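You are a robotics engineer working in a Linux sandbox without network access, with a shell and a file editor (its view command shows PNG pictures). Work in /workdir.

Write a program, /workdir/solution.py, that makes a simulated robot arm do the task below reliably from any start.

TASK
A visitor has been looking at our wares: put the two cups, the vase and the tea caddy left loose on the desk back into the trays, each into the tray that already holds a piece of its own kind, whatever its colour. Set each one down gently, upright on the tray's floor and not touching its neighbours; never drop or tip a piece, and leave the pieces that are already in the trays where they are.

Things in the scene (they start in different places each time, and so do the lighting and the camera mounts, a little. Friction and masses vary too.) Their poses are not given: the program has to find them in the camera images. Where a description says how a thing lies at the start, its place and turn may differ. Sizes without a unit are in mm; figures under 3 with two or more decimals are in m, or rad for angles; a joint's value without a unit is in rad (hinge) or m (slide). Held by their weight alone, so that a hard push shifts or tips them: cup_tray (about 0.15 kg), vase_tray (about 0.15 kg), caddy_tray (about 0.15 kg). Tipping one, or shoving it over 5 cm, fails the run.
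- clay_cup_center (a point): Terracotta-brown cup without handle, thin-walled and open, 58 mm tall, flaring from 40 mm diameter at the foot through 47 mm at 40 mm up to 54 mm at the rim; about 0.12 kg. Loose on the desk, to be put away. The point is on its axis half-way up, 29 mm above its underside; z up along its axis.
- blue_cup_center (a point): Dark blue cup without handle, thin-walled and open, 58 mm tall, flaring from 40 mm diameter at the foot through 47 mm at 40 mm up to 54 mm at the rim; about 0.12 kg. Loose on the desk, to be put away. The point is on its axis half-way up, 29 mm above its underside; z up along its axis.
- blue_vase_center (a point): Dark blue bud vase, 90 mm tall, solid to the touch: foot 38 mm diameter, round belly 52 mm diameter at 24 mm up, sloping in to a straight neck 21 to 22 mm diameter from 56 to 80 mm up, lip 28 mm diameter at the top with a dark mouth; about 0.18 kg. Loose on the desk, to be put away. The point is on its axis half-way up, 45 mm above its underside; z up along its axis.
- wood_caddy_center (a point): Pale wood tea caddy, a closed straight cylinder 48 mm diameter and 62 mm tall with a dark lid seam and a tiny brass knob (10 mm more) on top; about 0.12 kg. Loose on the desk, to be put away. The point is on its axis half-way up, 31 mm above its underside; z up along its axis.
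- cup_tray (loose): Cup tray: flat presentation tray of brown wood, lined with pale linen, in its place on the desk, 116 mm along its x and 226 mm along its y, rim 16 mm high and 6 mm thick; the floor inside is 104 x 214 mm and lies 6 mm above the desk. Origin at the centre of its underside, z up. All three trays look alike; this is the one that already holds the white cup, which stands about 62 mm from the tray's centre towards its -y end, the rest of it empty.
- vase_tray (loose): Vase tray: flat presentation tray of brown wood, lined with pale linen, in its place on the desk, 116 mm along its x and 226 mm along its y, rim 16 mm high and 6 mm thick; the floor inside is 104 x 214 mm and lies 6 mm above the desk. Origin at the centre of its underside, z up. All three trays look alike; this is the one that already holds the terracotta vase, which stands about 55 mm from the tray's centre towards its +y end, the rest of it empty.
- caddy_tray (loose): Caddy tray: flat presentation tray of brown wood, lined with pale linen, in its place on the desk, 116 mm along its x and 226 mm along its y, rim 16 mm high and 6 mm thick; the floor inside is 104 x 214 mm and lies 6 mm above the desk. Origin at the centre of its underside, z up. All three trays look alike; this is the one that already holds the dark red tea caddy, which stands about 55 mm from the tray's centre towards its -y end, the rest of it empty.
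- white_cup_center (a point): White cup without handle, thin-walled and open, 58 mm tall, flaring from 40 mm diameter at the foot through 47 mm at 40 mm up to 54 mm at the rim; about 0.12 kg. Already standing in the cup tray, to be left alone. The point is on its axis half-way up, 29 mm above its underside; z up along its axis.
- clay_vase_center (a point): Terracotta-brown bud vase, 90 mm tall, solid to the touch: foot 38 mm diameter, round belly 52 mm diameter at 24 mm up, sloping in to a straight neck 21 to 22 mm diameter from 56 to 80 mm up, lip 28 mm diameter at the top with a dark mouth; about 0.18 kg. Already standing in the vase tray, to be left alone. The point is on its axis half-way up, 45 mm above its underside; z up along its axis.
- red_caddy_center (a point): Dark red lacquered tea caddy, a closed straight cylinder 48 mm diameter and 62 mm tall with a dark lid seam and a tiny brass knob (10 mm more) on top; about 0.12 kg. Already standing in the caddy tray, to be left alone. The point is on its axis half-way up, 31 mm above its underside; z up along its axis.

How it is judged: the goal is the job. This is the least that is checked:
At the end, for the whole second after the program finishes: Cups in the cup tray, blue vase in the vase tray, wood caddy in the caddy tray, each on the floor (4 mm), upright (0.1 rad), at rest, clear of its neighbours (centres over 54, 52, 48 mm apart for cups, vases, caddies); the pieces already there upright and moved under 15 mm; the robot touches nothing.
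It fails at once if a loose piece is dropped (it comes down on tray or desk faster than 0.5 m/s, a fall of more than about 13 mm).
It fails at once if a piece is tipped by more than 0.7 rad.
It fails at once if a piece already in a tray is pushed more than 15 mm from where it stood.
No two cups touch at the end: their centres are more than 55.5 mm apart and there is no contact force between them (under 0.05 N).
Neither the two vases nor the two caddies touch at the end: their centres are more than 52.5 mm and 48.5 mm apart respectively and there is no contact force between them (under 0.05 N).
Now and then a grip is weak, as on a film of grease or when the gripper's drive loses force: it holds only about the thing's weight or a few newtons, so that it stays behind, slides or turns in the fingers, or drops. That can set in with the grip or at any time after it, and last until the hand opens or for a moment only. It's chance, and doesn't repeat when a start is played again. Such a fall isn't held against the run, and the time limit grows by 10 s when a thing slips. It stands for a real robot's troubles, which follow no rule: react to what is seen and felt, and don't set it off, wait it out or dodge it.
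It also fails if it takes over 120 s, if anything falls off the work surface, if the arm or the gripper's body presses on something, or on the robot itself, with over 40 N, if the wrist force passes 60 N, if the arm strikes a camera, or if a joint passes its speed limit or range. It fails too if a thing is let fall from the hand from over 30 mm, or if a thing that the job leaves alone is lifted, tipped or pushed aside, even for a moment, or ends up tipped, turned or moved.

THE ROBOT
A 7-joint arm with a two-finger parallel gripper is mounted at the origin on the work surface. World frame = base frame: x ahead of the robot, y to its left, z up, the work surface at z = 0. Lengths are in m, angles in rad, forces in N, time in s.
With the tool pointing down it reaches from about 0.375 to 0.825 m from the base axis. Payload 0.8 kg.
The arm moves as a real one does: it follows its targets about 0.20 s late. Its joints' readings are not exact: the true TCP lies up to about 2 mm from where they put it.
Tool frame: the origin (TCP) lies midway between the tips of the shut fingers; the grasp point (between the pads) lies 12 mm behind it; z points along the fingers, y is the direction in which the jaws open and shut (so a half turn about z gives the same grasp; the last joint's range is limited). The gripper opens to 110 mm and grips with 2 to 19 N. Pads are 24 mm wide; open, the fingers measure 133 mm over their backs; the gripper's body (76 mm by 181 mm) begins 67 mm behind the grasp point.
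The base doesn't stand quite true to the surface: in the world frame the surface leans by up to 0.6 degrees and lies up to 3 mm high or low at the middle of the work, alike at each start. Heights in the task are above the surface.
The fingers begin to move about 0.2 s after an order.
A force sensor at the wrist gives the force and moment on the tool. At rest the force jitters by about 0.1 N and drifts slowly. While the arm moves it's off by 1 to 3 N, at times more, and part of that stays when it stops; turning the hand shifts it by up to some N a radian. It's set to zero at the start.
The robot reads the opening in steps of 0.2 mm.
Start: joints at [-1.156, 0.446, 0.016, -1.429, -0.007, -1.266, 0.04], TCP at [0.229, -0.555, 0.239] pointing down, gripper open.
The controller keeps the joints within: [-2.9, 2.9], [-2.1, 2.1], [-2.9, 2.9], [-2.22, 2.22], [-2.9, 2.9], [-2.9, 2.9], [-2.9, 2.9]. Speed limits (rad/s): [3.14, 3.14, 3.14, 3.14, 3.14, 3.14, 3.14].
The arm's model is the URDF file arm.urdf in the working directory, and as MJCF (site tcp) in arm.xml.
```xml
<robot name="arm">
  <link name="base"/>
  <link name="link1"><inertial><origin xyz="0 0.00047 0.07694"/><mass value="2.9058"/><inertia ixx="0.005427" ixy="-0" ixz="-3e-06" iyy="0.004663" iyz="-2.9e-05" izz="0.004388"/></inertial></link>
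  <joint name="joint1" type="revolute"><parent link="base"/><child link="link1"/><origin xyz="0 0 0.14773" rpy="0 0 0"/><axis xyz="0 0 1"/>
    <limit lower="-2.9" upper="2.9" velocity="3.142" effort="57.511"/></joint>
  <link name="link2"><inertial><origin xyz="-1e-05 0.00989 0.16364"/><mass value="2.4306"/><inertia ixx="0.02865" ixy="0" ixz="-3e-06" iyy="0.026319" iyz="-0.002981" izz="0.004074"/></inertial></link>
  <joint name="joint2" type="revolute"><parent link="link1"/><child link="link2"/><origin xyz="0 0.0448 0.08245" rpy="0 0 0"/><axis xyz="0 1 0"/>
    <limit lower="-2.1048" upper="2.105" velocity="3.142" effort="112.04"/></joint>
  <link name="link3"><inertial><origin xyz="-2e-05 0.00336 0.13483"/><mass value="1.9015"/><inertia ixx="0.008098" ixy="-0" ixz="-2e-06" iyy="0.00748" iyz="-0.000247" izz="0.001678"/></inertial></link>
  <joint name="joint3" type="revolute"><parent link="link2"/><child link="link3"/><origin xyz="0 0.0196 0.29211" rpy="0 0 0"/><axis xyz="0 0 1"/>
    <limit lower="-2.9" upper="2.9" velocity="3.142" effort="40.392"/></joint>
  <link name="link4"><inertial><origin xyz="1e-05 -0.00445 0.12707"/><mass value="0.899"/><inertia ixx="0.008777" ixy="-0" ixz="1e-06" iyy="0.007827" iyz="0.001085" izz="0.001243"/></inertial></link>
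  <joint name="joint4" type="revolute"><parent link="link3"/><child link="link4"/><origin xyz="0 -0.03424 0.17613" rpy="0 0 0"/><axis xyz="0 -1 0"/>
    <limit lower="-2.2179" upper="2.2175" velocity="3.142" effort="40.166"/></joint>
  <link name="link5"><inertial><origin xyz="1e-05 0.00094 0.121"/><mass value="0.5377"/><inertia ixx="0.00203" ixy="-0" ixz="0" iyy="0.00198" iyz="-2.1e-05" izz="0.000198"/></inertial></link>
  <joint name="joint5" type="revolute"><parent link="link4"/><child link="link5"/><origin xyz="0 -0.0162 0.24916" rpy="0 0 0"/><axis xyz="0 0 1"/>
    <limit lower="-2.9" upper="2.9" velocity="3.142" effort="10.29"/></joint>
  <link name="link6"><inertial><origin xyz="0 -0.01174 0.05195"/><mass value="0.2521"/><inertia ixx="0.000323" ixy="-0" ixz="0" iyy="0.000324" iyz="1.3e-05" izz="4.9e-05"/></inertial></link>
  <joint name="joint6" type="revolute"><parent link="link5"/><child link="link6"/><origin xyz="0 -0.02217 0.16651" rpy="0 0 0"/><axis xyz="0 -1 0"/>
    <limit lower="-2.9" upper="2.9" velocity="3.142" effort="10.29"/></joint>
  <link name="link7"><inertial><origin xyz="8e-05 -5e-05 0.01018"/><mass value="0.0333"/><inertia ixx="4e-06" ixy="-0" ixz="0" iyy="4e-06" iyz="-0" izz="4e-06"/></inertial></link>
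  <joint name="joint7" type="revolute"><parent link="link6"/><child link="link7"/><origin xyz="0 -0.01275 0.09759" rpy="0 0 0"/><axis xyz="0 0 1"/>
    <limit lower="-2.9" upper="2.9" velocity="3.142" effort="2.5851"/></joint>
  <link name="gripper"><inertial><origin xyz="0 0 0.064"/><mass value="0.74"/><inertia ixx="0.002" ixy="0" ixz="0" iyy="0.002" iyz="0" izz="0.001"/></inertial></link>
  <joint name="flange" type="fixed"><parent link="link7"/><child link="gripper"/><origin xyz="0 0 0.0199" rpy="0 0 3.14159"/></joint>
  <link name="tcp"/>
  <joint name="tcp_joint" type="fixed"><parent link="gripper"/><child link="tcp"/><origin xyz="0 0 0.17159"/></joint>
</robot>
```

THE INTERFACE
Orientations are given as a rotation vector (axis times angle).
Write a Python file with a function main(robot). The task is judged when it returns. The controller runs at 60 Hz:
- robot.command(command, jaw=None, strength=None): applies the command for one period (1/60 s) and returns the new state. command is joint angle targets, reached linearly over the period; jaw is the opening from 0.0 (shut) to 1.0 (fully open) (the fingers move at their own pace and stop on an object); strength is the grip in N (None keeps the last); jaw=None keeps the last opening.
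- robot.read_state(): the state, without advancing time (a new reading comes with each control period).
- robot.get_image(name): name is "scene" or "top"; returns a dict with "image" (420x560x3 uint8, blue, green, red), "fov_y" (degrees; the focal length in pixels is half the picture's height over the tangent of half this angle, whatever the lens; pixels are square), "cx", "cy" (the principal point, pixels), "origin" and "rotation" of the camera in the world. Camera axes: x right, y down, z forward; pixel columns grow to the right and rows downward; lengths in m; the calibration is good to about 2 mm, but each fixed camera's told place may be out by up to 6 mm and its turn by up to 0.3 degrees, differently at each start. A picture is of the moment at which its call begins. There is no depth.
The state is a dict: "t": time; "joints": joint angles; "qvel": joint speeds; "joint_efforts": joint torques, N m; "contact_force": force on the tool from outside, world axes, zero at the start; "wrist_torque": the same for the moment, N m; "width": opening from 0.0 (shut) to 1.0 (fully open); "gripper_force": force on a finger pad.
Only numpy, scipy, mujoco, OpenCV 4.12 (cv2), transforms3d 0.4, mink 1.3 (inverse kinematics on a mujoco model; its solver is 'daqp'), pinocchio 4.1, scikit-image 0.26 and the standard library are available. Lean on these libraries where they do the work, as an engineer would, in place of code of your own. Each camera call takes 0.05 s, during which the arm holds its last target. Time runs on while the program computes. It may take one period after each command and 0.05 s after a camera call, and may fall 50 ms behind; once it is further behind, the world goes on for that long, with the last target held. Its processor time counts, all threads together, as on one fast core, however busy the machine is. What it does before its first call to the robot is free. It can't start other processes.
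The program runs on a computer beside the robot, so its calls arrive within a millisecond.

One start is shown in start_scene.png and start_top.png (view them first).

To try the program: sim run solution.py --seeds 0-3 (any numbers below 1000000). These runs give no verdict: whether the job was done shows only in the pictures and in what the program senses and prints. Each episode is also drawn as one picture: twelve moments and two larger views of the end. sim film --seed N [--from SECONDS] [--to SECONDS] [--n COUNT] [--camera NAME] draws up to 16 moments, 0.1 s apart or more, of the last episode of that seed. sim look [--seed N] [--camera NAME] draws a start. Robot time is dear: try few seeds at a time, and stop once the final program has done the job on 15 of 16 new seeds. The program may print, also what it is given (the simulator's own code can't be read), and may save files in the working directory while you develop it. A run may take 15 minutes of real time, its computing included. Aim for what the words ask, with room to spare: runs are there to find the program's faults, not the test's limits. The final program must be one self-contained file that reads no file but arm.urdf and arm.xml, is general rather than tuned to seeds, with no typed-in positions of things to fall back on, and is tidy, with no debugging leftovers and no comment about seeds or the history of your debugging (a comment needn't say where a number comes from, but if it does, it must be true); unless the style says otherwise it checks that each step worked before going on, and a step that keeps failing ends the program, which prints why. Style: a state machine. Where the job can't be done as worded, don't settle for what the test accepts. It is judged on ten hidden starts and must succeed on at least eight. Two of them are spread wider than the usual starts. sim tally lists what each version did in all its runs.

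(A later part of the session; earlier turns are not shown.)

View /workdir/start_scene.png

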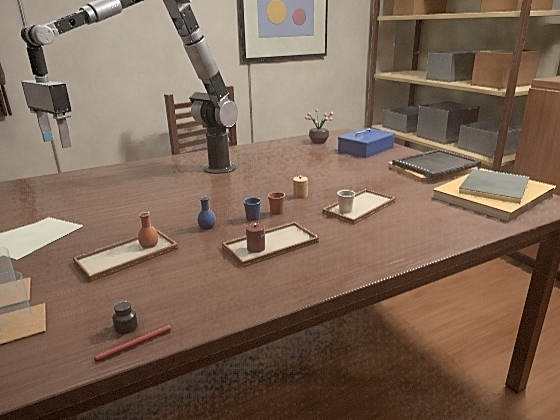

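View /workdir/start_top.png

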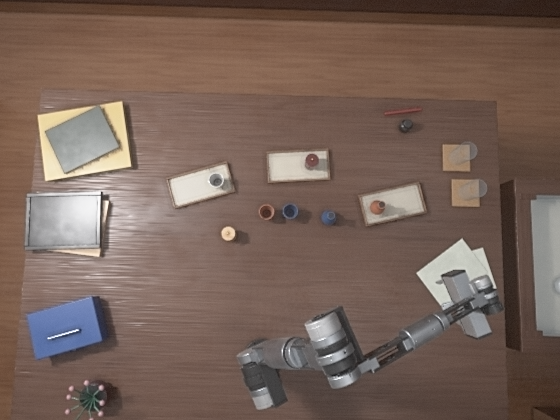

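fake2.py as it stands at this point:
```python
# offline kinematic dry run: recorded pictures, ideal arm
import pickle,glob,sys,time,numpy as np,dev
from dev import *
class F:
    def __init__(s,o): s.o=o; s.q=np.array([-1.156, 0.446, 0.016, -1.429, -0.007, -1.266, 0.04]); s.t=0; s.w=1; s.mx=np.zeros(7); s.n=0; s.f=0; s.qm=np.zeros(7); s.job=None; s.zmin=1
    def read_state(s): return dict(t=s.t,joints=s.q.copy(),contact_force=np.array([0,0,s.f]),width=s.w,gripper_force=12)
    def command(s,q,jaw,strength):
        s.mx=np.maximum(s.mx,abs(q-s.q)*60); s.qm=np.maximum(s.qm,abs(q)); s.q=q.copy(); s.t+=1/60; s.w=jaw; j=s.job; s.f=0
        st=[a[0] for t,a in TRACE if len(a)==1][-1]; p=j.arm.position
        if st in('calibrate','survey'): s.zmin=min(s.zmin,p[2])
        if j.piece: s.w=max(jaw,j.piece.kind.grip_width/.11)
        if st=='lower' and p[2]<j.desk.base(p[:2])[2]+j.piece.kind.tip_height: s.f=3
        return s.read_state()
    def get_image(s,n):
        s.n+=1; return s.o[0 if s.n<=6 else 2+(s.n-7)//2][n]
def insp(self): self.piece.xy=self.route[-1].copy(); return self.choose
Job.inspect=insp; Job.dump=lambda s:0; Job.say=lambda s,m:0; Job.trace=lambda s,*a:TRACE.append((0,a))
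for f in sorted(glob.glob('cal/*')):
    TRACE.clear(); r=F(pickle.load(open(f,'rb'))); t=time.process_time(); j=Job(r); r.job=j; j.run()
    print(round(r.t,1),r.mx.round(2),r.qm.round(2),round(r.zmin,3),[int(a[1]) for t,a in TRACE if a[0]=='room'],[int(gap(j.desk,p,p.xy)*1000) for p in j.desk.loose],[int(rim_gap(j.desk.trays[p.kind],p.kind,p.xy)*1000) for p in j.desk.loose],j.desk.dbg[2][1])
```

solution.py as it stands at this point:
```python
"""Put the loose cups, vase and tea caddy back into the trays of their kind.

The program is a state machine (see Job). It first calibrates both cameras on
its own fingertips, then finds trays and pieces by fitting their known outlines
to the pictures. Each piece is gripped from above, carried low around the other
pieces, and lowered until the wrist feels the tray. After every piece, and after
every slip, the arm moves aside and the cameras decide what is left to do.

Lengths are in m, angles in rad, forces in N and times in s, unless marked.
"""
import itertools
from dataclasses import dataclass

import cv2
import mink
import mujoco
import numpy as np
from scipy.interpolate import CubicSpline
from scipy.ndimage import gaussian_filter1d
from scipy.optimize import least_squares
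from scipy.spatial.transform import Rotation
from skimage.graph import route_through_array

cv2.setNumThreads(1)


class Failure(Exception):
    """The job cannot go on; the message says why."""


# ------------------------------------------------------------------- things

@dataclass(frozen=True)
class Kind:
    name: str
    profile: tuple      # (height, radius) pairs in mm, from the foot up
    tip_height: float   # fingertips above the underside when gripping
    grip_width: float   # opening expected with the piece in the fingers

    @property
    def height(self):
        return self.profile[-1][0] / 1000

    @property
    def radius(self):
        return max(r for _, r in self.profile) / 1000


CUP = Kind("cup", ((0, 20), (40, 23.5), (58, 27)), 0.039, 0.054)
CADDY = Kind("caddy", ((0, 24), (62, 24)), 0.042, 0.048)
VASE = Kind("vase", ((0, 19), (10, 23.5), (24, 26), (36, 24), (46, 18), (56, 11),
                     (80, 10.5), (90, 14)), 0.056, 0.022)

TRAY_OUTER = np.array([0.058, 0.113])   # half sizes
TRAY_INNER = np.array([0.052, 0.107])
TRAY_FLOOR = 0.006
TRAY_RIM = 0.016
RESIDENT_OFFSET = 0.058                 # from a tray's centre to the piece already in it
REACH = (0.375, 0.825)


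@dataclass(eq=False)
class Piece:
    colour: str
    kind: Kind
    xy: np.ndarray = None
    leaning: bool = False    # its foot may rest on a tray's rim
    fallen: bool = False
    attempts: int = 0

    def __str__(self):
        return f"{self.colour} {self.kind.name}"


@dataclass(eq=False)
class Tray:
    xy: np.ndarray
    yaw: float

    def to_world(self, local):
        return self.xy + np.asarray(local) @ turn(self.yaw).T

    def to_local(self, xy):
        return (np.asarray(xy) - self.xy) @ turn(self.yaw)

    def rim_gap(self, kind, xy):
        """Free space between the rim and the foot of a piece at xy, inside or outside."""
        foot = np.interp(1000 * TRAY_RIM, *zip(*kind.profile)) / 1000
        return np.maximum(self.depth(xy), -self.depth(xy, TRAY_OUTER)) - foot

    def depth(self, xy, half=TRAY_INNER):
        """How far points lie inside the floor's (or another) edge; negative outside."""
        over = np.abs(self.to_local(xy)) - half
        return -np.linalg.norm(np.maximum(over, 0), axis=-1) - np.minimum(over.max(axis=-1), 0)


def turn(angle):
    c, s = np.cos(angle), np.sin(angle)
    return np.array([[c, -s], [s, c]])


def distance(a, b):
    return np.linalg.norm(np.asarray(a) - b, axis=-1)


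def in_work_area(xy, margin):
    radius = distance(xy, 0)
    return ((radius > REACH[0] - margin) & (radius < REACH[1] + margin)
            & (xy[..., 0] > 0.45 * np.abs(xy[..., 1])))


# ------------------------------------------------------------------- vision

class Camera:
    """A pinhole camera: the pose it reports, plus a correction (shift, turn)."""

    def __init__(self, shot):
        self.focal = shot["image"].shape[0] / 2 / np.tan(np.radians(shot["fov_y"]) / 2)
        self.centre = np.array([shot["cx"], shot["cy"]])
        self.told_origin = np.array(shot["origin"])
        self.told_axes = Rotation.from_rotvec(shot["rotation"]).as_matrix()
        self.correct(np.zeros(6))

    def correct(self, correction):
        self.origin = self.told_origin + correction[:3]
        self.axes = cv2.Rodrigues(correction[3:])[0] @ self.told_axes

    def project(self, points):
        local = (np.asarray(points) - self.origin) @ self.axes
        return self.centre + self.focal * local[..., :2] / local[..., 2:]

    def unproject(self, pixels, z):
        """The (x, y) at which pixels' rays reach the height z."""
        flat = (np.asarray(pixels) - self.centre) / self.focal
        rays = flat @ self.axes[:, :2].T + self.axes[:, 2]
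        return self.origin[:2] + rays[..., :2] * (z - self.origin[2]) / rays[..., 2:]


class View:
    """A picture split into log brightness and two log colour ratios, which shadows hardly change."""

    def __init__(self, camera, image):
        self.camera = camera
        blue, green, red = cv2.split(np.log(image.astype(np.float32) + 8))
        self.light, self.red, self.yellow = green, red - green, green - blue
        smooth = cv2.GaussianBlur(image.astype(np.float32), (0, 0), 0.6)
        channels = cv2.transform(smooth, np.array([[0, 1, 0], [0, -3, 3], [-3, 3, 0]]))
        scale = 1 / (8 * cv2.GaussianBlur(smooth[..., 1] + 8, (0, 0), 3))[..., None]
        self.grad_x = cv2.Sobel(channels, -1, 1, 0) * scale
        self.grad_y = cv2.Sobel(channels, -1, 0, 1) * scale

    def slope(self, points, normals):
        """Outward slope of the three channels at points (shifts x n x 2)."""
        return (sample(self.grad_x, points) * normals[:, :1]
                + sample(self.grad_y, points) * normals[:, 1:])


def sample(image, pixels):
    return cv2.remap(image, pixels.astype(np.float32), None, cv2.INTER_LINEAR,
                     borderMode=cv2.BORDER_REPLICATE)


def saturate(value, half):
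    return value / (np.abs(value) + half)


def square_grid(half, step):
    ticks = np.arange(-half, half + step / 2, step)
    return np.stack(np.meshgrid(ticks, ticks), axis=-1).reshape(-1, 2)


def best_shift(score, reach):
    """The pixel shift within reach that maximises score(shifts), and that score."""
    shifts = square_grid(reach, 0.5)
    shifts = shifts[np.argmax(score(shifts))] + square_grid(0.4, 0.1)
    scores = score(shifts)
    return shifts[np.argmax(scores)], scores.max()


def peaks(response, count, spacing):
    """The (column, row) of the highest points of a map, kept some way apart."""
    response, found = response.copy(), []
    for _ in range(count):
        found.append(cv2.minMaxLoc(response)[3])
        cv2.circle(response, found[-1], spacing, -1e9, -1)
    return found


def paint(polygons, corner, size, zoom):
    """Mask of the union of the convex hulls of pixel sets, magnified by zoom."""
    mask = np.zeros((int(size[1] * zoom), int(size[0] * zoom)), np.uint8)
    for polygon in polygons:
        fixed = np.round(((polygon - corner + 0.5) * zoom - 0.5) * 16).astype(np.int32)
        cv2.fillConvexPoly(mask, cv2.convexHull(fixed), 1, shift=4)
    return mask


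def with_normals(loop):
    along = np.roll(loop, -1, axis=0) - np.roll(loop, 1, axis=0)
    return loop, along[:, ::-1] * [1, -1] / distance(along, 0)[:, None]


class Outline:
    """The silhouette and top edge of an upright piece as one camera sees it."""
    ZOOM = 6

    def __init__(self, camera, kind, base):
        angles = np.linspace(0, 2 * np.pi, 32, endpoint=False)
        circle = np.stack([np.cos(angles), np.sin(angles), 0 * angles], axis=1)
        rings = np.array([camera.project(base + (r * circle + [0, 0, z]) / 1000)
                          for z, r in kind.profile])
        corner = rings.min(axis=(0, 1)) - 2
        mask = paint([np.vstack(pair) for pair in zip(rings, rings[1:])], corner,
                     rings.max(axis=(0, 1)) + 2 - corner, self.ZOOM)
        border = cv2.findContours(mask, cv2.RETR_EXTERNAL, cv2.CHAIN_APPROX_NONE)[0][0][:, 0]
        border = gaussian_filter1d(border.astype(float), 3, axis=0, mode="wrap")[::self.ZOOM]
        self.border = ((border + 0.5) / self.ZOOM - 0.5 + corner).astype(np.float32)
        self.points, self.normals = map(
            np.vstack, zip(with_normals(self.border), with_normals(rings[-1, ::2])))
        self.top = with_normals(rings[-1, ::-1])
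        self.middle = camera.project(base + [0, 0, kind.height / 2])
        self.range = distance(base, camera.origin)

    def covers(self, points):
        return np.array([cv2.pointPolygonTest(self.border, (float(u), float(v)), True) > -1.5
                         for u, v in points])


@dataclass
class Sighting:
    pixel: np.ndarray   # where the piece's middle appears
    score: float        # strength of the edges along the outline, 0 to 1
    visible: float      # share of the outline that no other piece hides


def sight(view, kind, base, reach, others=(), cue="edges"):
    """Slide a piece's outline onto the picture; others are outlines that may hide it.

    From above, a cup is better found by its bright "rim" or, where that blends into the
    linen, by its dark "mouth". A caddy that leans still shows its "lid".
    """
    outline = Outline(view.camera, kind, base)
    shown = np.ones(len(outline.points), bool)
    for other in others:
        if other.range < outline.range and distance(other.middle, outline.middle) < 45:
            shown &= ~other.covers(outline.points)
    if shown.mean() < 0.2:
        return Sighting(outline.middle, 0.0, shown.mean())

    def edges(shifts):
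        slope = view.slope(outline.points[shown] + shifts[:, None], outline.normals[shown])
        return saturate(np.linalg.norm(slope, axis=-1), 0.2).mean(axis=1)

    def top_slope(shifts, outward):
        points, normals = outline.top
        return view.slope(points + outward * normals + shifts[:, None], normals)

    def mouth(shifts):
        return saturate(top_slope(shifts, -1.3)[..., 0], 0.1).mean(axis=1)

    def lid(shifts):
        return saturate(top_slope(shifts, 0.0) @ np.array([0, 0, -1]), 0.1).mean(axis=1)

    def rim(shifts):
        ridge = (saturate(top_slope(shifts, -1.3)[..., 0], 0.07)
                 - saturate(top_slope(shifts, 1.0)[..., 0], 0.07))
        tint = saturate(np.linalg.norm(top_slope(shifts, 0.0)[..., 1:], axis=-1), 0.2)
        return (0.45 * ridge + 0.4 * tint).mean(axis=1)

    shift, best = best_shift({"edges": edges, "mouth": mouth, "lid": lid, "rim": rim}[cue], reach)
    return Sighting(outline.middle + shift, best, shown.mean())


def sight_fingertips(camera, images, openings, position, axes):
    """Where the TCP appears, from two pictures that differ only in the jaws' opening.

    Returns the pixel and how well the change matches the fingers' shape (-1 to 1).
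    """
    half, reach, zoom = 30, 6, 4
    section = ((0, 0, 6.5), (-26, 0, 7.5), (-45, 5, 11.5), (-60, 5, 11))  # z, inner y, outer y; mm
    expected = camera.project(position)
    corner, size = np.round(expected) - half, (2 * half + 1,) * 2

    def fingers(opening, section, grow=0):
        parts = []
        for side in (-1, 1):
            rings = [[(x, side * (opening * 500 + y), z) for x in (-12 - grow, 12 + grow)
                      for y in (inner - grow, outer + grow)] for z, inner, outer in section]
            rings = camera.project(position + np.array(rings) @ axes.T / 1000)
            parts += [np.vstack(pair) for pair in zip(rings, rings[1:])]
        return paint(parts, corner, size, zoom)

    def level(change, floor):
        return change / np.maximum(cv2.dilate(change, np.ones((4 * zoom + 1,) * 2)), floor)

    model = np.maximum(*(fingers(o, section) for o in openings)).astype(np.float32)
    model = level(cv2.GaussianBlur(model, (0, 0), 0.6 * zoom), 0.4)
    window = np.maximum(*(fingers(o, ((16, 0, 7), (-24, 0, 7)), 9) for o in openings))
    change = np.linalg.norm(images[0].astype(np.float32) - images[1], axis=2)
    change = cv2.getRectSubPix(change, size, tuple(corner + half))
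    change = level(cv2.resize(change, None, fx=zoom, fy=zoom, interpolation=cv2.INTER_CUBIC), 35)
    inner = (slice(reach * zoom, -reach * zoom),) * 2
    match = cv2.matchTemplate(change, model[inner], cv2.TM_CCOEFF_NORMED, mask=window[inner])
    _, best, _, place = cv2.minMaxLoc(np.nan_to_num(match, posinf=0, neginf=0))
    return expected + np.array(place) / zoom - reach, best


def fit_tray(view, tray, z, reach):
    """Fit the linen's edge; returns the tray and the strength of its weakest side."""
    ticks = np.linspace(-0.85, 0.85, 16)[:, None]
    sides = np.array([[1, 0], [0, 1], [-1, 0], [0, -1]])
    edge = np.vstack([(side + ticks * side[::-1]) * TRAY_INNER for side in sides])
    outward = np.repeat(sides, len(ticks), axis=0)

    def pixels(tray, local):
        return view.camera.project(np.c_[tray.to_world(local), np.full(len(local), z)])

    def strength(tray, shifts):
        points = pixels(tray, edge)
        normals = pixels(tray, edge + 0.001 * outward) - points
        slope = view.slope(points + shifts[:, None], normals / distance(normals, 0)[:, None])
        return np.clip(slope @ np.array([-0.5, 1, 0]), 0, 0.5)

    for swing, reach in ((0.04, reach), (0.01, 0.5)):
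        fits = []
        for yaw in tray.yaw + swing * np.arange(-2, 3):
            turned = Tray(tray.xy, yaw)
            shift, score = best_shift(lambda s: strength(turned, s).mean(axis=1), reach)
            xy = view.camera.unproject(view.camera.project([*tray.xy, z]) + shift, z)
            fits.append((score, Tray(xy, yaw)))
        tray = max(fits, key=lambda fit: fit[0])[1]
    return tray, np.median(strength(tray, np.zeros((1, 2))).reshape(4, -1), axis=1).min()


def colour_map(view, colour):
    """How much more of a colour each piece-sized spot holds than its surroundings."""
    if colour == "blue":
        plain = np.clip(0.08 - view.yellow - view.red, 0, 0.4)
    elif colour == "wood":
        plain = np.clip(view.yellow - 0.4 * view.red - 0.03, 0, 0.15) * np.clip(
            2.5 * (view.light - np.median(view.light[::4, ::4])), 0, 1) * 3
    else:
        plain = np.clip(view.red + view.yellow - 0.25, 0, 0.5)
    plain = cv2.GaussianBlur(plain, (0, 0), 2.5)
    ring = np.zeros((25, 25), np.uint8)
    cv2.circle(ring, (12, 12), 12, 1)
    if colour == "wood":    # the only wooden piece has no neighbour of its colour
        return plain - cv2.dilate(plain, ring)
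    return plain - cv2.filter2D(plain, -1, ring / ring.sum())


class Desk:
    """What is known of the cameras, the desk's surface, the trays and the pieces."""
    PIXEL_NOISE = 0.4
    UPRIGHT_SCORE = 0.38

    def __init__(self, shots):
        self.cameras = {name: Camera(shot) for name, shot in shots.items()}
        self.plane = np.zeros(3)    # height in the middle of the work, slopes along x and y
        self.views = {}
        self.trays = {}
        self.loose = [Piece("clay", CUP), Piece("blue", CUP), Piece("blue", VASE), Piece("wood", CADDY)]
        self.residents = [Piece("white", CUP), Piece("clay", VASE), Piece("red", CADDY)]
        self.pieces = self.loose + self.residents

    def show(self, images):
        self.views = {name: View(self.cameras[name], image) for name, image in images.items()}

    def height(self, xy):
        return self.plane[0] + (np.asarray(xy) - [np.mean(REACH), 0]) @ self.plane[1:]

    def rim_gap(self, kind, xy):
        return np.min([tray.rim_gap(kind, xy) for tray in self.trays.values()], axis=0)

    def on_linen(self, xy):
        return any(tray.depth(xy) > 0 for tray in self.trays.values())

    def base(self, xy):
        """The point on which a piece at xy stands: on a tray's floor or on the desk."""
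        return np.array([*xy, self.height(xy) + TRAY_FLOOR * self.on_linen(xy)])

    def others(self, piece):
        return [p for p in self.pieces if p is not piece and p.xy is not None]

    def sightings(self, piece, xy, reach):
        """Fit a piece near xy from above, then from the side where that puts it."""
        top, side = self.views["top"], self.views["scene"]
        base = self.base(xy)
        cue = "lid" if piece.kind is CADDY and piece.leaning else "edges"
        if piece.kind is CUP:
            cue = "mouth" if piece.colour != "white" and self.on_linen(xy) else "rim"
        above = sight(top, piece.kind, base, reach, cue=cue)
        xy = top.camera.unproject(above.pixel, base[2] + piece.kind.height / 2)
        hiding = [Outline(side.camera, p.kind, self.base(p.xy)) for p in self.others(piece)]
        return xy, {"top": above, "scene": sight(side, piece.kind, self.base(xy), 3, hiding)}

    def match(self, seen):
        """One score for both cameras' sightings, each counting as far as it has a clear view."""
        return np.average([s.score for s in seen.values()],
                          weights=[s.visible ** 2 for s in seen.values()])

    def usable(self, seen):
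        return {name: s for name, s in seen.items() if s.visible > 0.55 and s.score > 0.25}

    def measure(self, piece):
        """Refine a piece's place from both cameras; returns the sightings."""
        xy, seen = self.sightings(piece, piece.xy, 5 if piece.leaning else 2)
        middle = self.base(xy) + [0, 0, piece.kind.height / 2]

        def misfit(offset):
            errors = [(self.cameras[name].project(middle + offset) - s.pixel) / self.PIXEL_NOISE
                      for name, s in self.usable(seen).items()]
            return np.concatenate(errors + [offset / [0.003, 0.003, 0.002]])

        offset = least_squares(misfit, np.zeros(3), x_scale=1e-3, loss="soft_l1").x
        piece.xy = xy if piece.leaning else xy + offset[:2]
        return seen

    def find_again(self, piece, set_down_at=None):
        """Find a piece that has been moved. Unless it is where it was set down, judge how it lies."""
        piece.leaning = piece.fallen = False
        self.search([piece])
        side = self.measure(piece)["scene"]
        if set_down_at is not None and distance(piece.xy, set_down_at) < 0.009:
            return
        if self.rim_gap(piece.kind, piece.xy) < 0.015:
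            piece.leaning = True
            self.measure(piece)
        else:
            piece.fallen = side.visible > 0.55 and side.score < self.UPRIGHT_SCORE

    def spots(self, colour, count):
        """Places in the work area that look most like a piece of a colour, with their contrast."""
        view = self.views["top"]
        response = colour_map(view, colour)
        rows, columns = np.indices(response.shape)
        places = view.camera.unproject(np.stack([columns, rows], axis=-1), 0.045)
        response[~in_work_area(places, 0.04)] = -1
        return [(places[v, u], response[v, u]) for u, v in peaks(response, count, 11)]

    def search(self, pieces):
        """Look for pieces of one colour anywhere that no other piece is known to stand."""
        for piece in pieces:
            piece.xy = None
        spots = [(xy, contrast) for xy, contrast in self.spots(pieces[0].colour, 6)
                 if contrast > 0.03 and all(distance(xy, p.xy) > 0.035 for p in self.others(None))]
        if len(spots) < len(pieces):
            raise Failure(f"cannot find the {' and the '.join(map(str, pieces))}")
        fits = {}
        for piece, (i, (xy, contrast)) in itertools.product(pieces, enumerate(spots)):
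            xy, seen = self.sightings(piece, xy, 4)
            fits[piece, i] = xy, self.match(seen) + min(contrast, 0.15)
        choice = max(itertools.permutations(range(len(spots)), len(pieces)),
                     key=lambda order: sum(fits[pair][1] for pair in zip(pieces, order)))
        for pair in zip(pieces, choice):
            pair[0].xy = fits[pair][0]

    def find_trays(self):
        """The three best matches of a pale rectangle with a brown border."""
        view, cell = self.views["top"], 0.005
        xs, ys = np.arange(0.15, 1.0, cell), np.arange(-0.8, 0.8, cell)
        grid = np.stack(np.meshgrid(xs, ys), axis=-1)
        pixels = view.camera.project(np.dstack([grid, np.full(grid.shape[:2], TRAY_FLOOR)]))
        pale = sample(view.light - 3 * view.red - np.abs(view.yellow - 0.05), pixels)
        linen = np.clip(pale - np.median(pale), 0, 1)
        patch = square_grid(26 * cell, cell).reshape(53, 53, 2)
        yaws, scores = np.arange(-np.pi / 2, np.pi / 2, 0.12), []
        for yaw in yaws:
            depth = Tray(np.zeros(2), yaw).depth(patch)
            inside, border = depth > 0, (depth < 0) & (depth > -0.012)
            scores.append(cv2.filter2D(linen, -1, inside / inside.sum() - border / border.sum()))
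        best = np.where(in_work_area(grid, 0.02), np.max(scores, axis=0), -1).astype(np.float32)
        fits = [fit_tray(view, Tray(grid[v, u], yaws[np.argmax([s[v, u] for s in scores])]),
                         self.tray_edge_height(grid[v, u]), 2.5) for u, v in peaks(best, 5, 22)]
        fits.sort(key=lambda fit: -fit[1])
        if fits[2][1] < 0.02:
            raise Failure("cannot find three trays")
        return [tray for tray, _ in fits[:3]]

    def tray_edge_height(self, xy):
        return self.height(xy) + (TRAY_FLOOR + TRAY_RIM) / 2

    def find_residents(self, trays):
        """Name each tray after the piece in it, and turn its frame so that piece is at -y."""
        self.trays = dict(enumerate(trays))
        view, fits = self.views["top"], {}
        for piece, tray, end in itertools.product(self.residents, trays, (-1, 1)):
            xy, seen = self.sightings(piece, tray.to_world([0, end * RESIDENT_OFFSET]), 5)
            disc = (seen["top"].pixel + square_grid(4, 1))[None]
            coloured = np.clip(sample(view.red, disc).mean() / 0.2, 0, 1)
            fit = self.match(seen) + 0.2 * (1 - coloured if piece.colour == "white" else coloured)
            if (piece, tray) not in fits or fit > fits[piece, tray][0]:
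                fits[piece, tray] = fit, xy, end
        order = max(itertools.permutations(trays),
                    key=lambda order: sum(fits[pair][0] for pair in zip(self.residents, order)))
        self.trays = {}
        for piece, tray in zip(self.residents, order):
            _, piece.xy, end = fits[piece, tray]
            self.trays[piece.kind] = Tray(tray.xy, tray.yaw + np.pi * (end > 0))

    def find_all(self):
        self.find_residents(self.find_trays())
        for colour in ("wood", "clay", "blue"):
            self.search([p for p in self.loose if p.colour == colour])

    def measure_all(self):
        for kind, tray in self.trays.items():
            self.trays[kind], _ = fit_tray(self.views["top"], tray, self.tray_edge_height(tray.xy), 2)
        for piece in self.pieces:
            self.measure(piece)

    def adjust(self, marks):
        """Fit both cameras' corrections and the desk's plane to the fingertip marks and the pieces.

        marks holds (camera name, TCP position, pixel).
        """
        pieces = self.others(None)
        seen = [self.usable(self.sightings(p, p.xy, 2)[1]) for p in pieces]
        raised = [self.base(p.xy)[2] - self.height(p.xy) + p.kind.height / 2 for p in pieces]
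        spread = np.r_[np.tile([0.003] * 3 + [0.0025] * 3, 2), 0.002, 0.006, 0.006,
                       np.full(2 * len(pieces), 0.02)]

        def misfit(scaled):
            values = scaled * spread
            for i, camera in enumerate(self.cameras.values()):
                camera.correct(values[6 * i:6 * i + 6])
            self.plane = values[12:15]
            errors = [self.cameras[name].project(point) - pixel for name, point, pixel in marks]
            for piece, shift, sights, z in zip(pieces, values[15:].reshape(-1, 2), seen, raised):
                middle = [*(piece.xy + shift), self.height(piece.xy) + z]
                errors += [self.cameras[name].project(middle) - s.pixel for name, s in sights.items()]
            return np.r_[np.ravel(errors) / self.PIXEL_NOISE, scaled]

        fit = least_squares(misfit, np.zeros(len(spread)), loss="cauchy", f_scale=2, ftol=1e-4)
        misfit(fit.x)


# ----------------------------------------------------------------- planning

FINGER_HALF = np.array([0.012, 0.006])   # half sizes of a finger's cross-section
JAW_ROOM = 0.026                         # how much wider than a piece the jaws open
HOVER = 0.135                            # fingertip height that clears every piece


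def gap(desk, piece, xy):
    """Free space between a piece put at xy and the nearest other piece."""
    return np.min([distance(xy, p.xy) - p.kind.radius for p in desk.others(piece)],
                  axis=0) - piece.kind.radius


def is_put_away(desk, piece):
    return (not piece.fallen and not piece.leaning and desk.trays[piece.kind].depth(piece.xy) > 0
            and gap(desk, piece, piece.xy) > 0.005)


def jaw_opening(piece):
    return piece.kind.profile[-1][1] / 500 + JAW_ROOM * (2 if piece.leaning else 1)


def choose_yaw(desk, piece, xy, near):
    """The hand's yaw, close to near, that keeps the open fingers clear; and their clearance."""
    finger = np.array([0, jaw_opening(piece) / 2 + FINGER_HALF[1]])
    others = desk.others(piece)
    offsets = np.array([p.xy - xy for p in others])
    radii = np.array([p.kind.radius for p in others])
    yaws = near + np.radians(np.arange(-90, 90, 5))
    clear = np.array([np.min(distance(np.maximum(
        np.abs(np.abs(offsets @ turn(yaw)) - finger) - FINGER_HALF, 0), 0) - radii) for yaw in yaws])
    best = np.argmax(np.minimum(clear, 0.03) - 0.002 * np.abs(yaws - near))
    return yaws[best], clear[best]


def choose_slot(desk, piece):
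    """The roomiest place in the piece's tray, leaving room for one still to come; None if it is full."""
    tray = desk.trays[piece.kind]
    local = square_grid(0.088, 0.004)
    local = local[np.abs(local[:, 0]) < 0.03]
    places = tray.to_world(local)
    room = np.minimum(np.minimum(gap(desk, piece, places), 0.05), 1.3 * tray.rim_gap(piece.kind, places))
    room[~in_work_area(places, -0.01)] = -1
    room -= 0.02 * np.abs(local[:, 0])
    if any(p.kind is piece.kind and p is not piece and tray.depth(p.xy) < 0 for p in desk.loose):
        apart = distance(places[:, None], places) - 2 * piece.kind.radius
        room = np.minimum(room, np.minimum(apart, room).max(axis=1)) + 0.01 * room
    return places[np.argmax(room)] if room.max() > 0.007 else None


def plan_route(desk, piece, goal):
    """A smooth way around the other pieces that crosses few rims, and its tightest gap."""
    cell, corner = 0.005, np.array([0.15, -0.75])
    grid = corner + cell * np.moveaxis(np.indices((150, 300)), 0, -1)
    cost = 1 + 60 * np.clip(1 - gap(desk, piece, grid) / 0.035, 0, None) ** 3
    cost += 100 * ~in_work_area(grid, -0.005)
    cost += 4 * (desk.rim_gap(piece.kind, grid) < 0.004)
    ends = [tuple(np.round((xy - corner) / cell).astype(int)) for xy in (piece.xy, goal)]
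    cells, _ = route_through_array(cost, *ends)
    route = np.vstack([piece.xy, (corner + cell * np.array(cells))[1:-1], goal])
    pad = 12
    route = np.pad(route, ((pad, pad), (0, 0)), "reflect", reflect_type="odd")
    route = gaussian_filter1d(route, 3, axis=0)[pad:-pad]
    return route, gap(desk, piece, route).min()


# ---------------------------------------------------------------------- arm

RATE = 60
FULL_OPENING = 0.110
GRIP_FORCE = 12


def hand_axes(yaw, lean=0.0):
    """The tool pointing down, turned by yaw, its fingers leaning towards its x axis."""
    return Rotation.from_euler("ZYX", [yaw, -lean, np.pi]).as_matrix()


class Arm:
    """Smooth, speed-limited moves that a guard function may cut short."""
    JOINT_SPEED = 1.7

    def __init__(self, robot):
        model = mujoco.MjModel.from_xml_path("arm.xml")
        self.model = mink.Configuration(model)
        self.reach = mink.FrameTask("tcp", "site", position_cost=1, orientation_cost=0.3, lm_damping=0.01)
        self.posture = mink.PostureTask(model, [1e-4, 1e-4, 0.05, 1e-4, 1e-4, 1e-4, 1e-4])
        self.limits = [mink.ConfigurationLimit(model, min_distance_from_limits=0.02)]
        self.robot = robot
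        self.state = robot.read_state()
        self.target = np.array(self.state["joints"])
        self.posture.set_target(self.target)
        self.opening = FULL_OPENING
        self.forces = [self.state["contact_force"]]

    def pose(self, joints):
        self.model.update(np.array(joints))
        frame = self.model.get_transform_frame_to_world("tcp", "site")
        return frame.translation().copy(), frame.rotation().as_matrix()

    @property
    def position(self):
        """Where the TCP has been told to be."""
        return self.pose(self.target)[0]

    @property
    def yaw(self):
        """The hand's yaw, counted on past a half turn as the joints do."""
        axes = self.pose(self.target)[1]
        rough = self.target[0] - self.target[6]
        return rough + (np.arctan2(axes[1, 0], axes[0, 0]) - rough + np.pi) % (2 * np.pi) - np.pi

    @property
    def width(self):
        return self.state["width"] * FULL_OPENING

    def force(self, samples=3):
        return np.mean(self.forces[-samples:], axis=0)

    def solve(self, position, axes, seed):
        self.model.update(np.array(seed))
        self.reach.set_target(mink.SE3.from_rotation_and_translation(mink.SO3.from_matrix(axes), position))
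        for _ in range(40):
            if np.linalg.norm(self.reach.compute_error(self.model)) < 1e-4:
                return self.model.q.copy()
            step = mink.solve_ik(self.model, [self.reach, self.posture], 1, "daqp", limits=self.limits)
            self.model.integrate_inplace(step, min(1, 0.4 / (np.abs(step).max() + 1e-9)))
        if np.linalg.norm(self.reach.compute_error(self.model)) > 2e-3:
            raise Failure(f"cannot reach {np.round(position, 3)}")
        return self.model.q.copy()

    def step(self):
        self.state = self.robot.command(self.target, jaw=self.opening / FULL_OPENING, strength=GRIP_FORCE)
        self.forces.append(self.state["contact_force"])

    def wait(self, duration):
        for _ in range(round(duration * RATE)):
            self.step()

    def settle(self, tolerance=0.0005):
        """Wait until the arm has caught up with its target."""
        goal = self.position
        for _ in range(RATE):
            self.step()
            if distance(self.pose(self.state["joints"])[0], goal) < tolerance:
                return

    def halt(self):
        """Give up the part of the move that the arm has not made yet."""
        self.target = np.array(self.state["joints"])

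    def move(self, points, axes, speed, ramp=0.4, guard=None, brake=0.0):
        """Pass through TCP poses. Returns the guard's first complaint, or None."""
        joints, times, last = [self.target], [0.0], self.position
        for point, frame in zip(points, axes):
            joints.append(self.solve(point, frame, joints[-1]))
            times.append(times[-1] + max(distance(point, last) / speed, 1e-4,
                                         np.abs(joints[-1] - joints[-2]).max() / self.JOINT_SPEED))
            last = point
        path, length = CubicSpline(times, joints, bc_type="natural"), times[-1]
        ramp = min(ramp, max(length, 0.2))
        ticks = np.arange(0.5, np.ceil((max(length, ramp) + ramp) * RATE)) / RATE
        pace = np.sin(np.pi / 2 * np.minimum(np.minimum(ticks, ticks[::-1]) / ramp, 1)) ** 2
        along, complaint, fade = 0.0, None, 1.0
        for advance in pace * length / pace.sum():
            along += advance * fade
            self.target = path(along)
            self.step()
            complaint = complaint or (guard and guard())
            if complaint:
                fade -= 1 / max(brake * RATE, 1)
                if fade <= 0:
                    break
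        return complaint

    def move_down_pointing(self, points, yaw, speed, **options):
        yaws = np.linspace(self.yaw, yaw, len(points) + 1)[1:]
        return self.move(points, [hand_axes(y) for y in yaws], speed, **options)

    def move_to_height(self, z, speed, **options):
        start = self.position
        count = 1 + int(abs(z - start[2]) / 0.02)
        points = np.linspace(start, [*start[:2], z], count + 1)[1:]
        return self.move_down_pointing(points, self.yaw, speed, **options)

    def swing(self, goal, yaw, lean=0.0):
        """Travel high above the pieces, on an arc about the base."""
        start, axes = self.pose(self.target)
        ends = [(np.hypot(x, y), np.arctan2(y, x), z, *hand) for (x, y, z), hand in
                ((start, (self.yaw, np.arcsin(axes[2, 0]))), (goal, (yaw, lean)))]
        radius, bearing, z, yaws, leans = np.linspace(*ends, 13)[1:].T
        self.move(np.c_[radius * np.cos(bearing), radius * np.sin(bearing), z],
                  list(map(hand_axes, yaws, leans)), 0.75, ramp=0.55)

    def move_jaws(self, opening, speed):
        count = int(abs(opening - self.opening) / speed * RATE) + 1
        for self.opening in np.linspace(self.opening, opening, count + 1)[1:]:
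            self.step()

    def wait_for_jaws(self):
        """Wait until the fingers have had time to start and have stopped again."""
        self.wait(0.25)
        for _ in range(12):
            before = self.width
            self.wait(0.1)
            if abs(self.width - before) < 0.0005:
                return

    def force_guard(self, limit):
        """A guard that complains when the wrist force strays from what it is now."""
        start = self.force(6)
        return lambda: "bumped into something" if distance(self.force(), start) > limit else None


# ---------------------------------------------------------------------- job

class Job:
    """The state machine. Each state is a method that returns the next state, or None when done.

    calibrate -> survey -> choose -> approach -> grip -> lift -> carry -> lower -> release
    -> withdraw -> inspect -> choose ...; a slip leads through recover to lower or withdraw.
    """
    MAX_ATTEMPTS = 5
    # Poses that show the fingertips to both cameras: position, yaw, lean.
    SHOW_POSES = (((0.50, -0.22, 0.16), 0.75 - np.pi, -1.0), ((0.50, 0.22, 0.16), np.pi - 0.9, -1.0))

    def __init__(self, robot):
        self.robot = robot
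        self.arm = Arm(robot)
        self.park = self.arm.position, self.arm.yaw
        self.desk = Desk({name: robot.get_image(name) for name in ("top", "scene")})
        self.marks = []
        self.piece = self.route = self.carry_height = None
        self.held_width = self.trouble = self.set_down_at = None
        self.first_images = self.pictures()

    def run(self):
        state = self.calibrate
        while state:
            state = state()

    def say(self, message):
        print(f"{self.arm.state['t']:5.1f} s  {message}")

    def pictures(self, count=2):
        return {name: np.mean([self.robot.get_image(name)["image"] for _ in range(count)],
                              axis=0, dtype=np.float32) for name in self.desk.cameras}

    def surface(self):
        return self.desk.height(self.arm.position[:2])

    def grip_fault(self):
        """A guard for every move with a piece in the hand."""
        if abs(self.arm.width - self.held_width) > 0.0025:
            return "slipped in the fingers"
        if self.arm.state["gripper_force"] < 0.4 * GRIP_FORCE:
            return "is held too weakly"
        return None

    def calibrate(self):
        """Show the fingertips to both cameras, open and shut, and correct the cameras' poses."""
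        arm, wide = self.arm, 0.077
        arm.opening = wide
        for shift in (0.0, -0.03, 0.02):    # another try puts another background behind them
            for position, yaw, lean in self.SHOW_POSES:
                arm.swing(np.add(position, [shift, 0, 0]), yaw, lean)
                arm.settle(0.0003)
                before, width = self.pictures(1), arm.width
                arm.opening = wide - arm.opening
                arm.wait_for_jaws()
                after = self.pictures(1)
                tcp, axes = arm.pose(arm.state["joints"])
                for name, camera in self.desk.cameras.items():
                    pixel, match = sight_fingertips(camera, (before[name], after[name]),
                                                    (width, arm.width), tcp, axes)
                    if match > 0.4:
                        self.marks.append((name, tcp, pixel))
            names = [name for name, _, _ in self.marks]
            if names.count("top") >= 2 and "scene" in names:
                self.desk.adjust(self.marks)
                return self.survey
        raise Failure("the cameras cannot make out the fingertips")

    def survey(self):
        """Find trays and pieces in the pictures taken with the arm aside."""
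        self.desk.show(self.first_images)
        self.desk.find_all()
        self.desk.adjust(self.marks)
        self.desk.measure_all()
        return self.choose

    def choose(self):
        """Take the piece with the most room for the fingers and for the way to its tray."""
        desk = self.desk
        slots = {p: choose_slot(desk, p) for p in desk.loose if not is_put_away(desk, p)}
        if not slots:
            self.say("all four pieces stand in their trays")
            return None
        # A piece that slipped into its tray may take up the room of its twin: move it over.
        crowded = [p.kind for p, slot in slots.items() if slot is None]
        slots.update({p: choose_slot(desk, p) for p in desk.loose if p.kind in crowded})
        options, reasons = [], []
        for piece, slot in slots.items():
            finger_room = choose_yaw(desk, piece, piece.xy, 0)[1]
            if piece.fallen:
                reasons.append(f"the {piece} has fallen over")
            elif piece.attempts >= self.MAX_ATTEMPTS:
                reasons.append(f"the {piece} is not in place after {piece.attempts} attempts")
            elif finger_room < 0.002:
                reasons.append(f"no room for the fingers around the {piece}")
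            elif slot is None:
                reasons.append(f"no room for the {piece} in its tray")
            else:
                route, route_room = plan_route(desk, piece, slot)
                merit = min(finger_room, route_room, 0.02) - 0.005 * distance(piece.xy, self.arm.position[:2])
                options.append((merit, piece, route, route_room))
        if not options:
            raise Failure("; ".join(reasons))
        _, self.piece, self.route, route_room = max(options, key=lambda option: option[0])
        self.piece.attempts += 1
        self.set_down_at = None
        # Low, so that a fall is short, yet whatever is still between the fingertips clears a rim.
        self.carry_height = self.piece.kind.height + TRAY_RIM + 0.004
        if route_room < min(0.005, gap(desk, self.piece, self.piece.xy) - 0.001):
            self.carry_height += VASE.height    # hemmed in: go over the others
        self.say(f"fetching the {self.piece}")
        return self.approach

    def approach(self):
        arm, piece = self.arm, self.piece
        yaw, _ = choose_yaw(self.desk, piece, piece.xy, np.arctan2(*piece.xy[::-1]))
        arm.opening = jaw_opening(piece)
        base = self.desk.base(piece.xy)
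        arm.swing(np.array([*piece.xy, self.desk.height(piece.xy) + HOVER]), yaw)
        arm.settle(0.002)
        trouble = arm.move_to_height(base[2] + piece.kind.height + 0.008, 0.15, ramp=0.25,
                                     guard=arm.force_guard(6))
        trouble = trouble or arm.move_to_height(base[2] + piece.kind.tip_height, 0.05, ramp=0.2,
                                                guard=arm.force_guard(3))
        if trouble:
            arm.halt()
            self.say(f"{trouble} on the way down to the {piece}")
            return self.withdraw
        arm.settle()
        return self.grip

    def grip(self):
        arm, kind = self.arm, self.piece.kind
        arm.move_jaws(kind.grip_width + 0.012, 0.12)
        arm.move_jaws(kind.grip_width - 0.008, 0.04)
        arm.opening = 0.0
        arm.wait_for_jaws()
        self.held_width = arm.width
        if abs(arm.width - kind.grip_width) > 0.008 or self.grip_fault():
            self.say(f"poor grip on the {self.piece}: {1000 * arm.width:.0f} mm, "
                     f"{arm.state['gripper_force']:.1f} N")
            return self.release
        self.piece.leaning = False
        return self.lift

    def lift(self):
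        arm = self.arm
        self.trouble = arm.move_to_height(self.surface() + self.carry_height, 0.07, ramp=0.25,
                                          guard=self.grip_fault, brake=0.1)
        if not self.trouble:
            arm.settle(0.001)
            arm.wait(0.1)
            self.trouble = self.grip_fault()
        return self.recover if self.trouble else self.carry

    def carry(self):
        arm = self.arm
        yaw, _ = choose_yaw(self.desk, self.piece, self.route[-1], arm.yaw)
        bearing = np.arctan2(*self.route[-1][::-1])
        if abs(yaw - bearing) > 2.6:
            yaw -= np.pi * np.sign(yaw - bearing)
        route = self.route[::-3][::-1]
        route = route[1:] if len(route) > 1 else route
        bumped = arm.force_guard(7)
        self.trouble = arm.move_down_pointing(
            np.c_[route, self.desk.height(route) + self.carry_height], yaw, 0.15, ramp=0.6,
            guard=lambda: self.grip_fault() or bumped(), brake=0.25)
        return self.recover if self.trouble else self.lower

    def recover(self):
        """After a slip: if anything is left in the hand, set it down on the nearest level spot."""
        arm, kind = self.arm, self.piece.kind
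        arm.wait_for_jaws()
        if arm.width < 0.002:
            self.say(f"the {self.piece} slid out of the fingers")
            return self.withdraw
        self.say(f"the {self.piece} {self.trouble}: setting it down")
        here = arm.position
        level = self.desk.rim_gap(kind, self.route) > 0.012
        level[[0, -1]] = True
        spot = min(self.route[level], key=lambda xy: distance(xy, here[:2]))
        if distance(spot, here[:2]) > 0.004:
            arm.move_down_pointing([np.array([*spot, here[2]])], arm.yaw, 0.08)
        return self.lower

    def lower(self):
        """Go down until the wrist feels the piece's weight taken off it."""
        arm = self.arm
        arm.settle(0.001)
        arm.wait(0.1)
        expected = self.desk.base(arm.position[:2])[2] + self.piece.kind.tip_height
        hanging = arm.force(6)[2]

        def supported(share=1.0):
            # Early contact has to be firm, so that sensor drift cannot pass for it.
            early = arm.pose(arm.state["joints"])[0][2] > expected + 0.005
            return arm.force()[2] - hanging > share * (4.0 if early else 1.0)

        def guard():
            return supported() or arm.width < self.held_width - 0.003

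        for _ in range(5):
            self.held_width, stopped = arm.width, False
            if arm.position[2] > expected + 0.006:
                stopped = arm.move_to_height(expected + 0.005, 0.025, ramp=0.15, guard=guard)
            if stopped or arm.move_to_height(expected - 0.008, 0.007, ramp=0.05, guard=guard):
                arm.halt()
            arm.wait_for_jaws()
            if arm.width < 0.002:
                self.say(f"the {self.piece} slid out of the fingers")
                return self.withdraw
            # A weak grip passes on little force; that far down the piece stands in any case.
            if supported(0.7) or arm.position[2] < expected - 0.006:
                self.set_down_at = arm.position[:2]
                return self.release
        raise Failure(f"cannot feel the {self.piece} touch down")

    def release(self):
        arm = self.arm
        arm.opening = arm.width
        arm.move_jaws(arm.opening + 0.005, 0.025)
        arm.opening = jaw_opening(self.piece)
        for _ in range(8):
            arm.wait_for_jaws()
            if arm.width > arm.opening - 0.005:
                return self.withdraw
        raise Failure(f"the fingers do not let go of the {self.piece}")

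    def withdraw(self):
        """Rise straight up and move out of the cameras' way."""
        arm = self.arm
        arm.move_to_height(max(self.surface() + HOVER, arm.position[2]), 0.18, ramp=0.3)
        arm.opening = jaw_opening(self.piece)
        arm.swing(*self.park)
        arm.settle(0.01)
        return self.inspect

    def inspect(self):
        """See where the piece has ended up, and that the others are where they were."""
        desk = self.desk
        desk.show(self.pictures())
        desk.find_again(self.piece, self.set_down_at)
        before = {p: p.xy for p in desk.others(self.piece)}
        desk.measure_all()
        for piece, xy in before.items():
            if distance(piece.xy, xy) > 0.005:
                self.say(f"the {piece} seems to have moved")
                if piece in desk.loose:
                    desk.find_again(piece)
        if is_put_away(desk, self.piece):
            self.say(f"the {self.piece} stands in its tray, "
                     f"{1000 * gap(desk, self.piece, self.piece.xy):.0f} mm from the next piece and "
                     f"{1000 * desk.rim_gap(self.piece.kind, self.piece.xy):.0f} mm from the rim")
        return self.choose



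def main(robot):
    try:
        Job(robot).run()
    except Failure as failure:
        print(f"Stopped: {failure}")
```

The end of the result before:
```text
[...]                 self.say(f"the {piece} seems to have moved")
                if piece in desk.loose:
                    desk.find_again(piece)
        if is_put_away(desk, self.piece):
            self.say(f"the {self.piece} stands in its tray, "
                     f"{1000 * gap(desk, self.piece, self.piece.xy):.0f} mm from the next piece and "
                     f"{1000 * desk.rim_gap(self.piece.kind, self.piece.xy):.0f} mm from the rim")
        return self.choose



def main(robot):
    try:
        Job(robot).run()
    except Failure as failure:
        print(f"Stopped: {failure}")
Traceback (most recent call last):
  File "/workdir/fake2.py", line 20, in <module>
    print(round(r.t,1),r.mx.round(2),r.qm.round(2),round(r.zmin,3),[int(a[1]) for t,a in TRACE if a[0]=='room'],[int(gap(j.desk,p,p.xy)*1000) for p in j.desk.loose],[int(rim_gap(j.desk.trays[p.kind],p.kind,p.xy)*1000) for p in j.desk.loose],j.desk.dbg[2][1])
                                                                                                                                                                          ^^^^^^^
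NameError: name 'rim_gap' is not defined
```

```bash
cd /workdir; python - <<'E'
s=open('p2.py').read()
s=s.replace('''        self.reach = mink.FrameTask("tcp", "site", position_cost=1, orientation_cost=0.3, lm_damping=0.01)
        self.posture = mink.PostureTask(model, [1e-4, 1e-4, 0.05, 1e-4, 1e-4, 1e-4, 1e-4])
        self.limits = [mink.ConfigurationLimit(model, min_distance_from_limits=0.02)]
''','''        # Position comes first: at the edge of its reach the hand leans a little.
        self.reach = mink.FrameTask("tcp", "site", position_cost=1, orientation_cost=0.03,
                                    lm_damping=0.05)
        self.posture = mink.PostureTask(model, [1e-5, 1e-5, 0.05, 1e-5, 1e-5, 1e-5, 1e-5])
        self.limits = [mink.ConfigurationLimit(model, min_distance_from_limits=self.LIMIT_MARGIN)]
        self.bounds = (model.jnt_range + [self.LIMIT_MARGIN, -self.LIMIT_MARGIN]).T
''').replace("    JOINT_SPEED = 1.7\n","    JOINT_SPEED = 1.7\n    LIMIT_MARGIN = 0.03\n")
i=s.index("        self.reach.set_target(mink"); j=s.index("    def step(self)")
s=s[:i]+'''        goal = mink.SE3.from_rotation_and_translation(mink.SO3.from_matrix(axes), position)
        self.reach.set_target(goal)
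        for _ in range(30):
            step = mink.solve_ik(self.model, [self.reach, self.posture], 1, "daqp", limits=self.limits)
            size = np.abs(step).max()
            self.model.integrate_inplace(step, 0.4 / max(size, 0.4))
            if size < 2e-3:
                break
        miss, tilt = distance(self.reach.compute_error(self.model).reshape(2, 3), 0)
        if miss > 0.002 or tilt > 0.2:
            raise Failure(f"cannot reach {np.round(position, 3)}")
        return self.model.q.copy()

'''+s[j:]
s=s.replace("self.target = path(along)","self.target = np.clip(path(along), *self.bounds)")
s=s.replace("cost += 100 * ~in_work_area(grid, -0.005)","cost += 10 * ~in_work_area(grid, -0.025) + 100 * ~in_work_area(grid, 0)")
s=s.replace("level = self.desk.rim_gap(kind, self.route) > 0.012","level = np.minimum(self.desk.rim_gap(kind, self.route),\n                           gap(self.desk, self.piece, self.route)) > 0.012")
s=s.replace("""merit = min(finger_room, route_room, 0.02) - 0.005 * distance(piece.xy, self.arm.position[:2])""","""travel = distance(piece.xy, self.arm.position[:2])
                merit = min(finger_room, route_room, 0.02) - 0.005 * travel""")
s=s.replace("""    room = np.minimum(np.minimum(gap(desk, piece, places), 0.05), 1.3 * tray.rim_gap(piece.kind, places))""","""    room = np.minimum(gap(desk, piece, places), 1.3 * tray.rim_gap(piece.kind, places))""")
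s=s.replace('''"""The roomiest place in the piece's tray, leaving room for one still to come; None if it is full."""''','''"""The roomiest place in the piece's tray that leaves room for its twin; None if there is none."""''')
s=s.replace("leaning towards its x axis","leaning towards its x axis")
s=s.replace("""        self.state = self.robot.command(self.target, jaw=self.opening / FULL_OPENING, strength=GRIP_FORCE)""","""        self.state = self.robot.command(self.target, jaw=self.opening / FULL_OPENING,
                                        strength=GRIP_FORCE)""")
s=s.replace("""        for self.opening in np.linspace(self.opening, opening, count + 1)[1:]:
""","""        for value in np.linspace(self.opening, opening, count + 1)[1:]:
            self.opening = value
""")
open('p2.py','w').write(s)
s=open('p1.py').read()
s=s.replace('''    """A picture split into log brightness and two log colour ratios, which shadows hardly change."""''','''    """A picture as log brightness and log colour ratios, and its brightness and colour gradients."""''')
s=s.replace('''"""Outward slope of the three channels at points (shifts x n x 2)."""''','''"""Slope of brightness, redness and yellowness along normals, at points (shifts x n x 2)."""''')
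s=s.replace("# strength of the edges along the outline, 0 to 1","# strength of the edges along the outline")
s=s.replace('''        """Fit both cameras' corrections and the desk's plane to the fingertip marks and the pieces.

        marks holds (camera name, TCP position, pixel).''','''        """Fit the cameras' corrections and the desk's plane to the marks and the known pieces.

        marks holds sightings of the fingertips: (camera name, TCP position, pixel).''')
open('p1.py','w').write(s)
E
cat > build.sh <<'E'
cat p1.py p2.py > dev.py; grep -v '# DBG' dev.py | python -c "
import sys,re; print(re.sub(r'\n{4,}','\n\n\n',sys.stdin.read()).rstrip())" > solution.py
E
sh build.sh; sed -i 's/rim_gap(j.desk.trays\[p.kind\],p.kind,p.xy)/j.desk.rim_gap(p.kind,p.xy)/' fake2.py;  OMP_NUM_THREADS=1 python fake2.py | cut -c1-150
python - <<'E'
import solution as S, numpy as np,time
class F:
    q=np.array([-1.156, 0.446, 0.016, -1.429, -0.007, -1.266, 0.04]); mx=0; qm=0
    def read_state(s): return dict(joints=s.q.copy(),contact_force=np.zeros(3),width=1)
    def command(s,q,**k): s.mx=max(s.mx,abs(q-s.q).max()*60); s.qm=np.maximum(s.qm,abs(q)); s.q=q.copy(); return s.read_state()
f=F(); a=S.Arm(f); park=a.position,a.yaw
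for sh in (0,-.03,.02):
    for p,y,l in S.Job.SHOW_POSES: a.swing(np.add(p,[sh,0,0]),y,l)
for r in (.35,.375,.39,.41,.6,.825,.85):
  for b,dy in ((-1,-1.57),(0,1.5),(1,-2.6),(1,2.6)):
      g=np.array([r*np.cos(b),r*np.sin(b),.135])
      try:
        a.swing(g,b+dy); a.move_to_height(.04,.1); p,R=a.pose(a.target); print(r,'err %.2f tilt %.3f'%(1000*np.linalg.norm(p-[*g[:2],.04]),np.arccos(min(1,-R[2,2]))),end=' | '); a.move_to_height(.135,.1); a.swing(*park)
      except S.Failure as e: print(r,b,dy,e)
  print()
print(f.mx,f.qm)
E
awk 'length>105' solution.py; python -m pyflakes solution.py 2>&1 | head
```

```text
55.3 [1.58 0.89 0.   1.77 1.73 1.76 1.74] [1.16 1.03 0.02 2.09 1.11 2.2  1.21] 0.16 [43, 19, 25, 17] [17, 17, 47, 43] [14, 13, 27, 27] [0.31, 0.09, 0.
60.9 [1.58 0.89 0.   1.77 1.73 1.76 1.74] [1.16 1.03 0.02 2.02 1.11 2.2  1.96] 0.16 [32, 31, 34, 14] [14, 14, 50, 49] [13, 14, 27, 27] [0.32, 0.08, 0.
57.7 [1.58 0.9  0.   1.77 1.73 1.76 1.74] [1.16 1.03 0.02 2.15 1.11 2.2  1.68] 0.16 [21, 32, 47, 17] [17, 17, 47, 43] [13, 14, 27, 27] [0.38, 0.08, 0.
60.7 [1.58 0.89 0.   1.77 1.73 1.76 1.74] [1.16 1.03 0.02 2.14 1.11 2.2  1.66] 0.16 [35, 35, 34, 14] [14, 14, 40, 41] [13, 14, 27, 27] [0.35, 0.05]
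59.5 [1.58 0.89 0.   1.77 1.73 1.76 1.74] [1.16 1.03 0.02 2.09 1.11 2.2  1.55] 0.16 [28, 30, 19, 17] [17, 17, 54, 37] [14, 13, 27, 27] [0.31, 0.06, 0.
60.8 [1.61 0.89 0.   1.77 1.73 1.76 1.74] [1.16 1.03 0.02 2.04 1.11 2.2  1.41] 0.16 [23, 32, 19, 17] [17, 17, 36, 39] [14, 13, 27, 27] [0.31, 0.06, 0.
58.8 [1.58 0.89 0.   1.77 1.73 1.76 1.74] [1.16 1.03 0.02 2.11 1.11 2.2  1.85] 0.16 [36, 79, 46, 17] [17, 17, 46, 51] [13, 14, 27, 27] [0.33, 0.08, 0.
63.8 [1.58 0.89 0.   1.77 1.73 1.76 1.74] [1.16 1.03 0.02 2.05 1.11 2.2  1.99] 0.16 [31, 45, 37, 16] [16, 17, 45, 37] [14, 13, 27, 27] [0.27, 0.07, 0.
0.35 err 0.64 tilt 0.160 | 0.35 err 0.64 tilt 0.160 | 0.35 err 0.64 tilt 0.160 | 0.35 err 0.64 tilt 0.160 | 
0.375 err 0.24 tilt 0.076 | 0.375 err 0.24 tilt 0.076 | 0.375 err 0.24 tilt 0.076 | 0.375 err 0.24 tilt 0.076 | 
0.39 err 0.08 tilt 0.026 | 0.39 err 0.08 tilt 0.026 | 0.39 err 0.08 tilt 0.026 | 0.39 err 0.08 tilt 0.026 | 
0.41 err 0.00 tilt 0.000 | 0.41 err 0.00 tilt 0.000 | 0.41 err 0.00 tilt 0.000 | 0.41 err 0.00 tilt 0.000 | 
0.6 err 0.00 tilt 0.000 | 0.6 err 0.00 tilt 0.000 | 0.6 err 0.00 tilt 0.000 | 0.6 err 0.00 tilt 0.000 | 
0.825 err 0.00 tilt 0.000 | 0.825 err 0.00 tilt 0.000 | 0.825 err 0.00 tilt 0.000 | 0.825 err 0.00 tilt 0.000 | 
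0.85 err 0.00 tilt 0.000 | 0.85 err 0.00 tilt 0.000 | 0.85 err 0.00 tilt 0.000 | 0.85 err 0.00 tilt 0.000 | 
1.773689048853626 [1.15599394 1.21308385 0.01628518 2.1879     1.12342255 2.24705166
 2.66052158]
```

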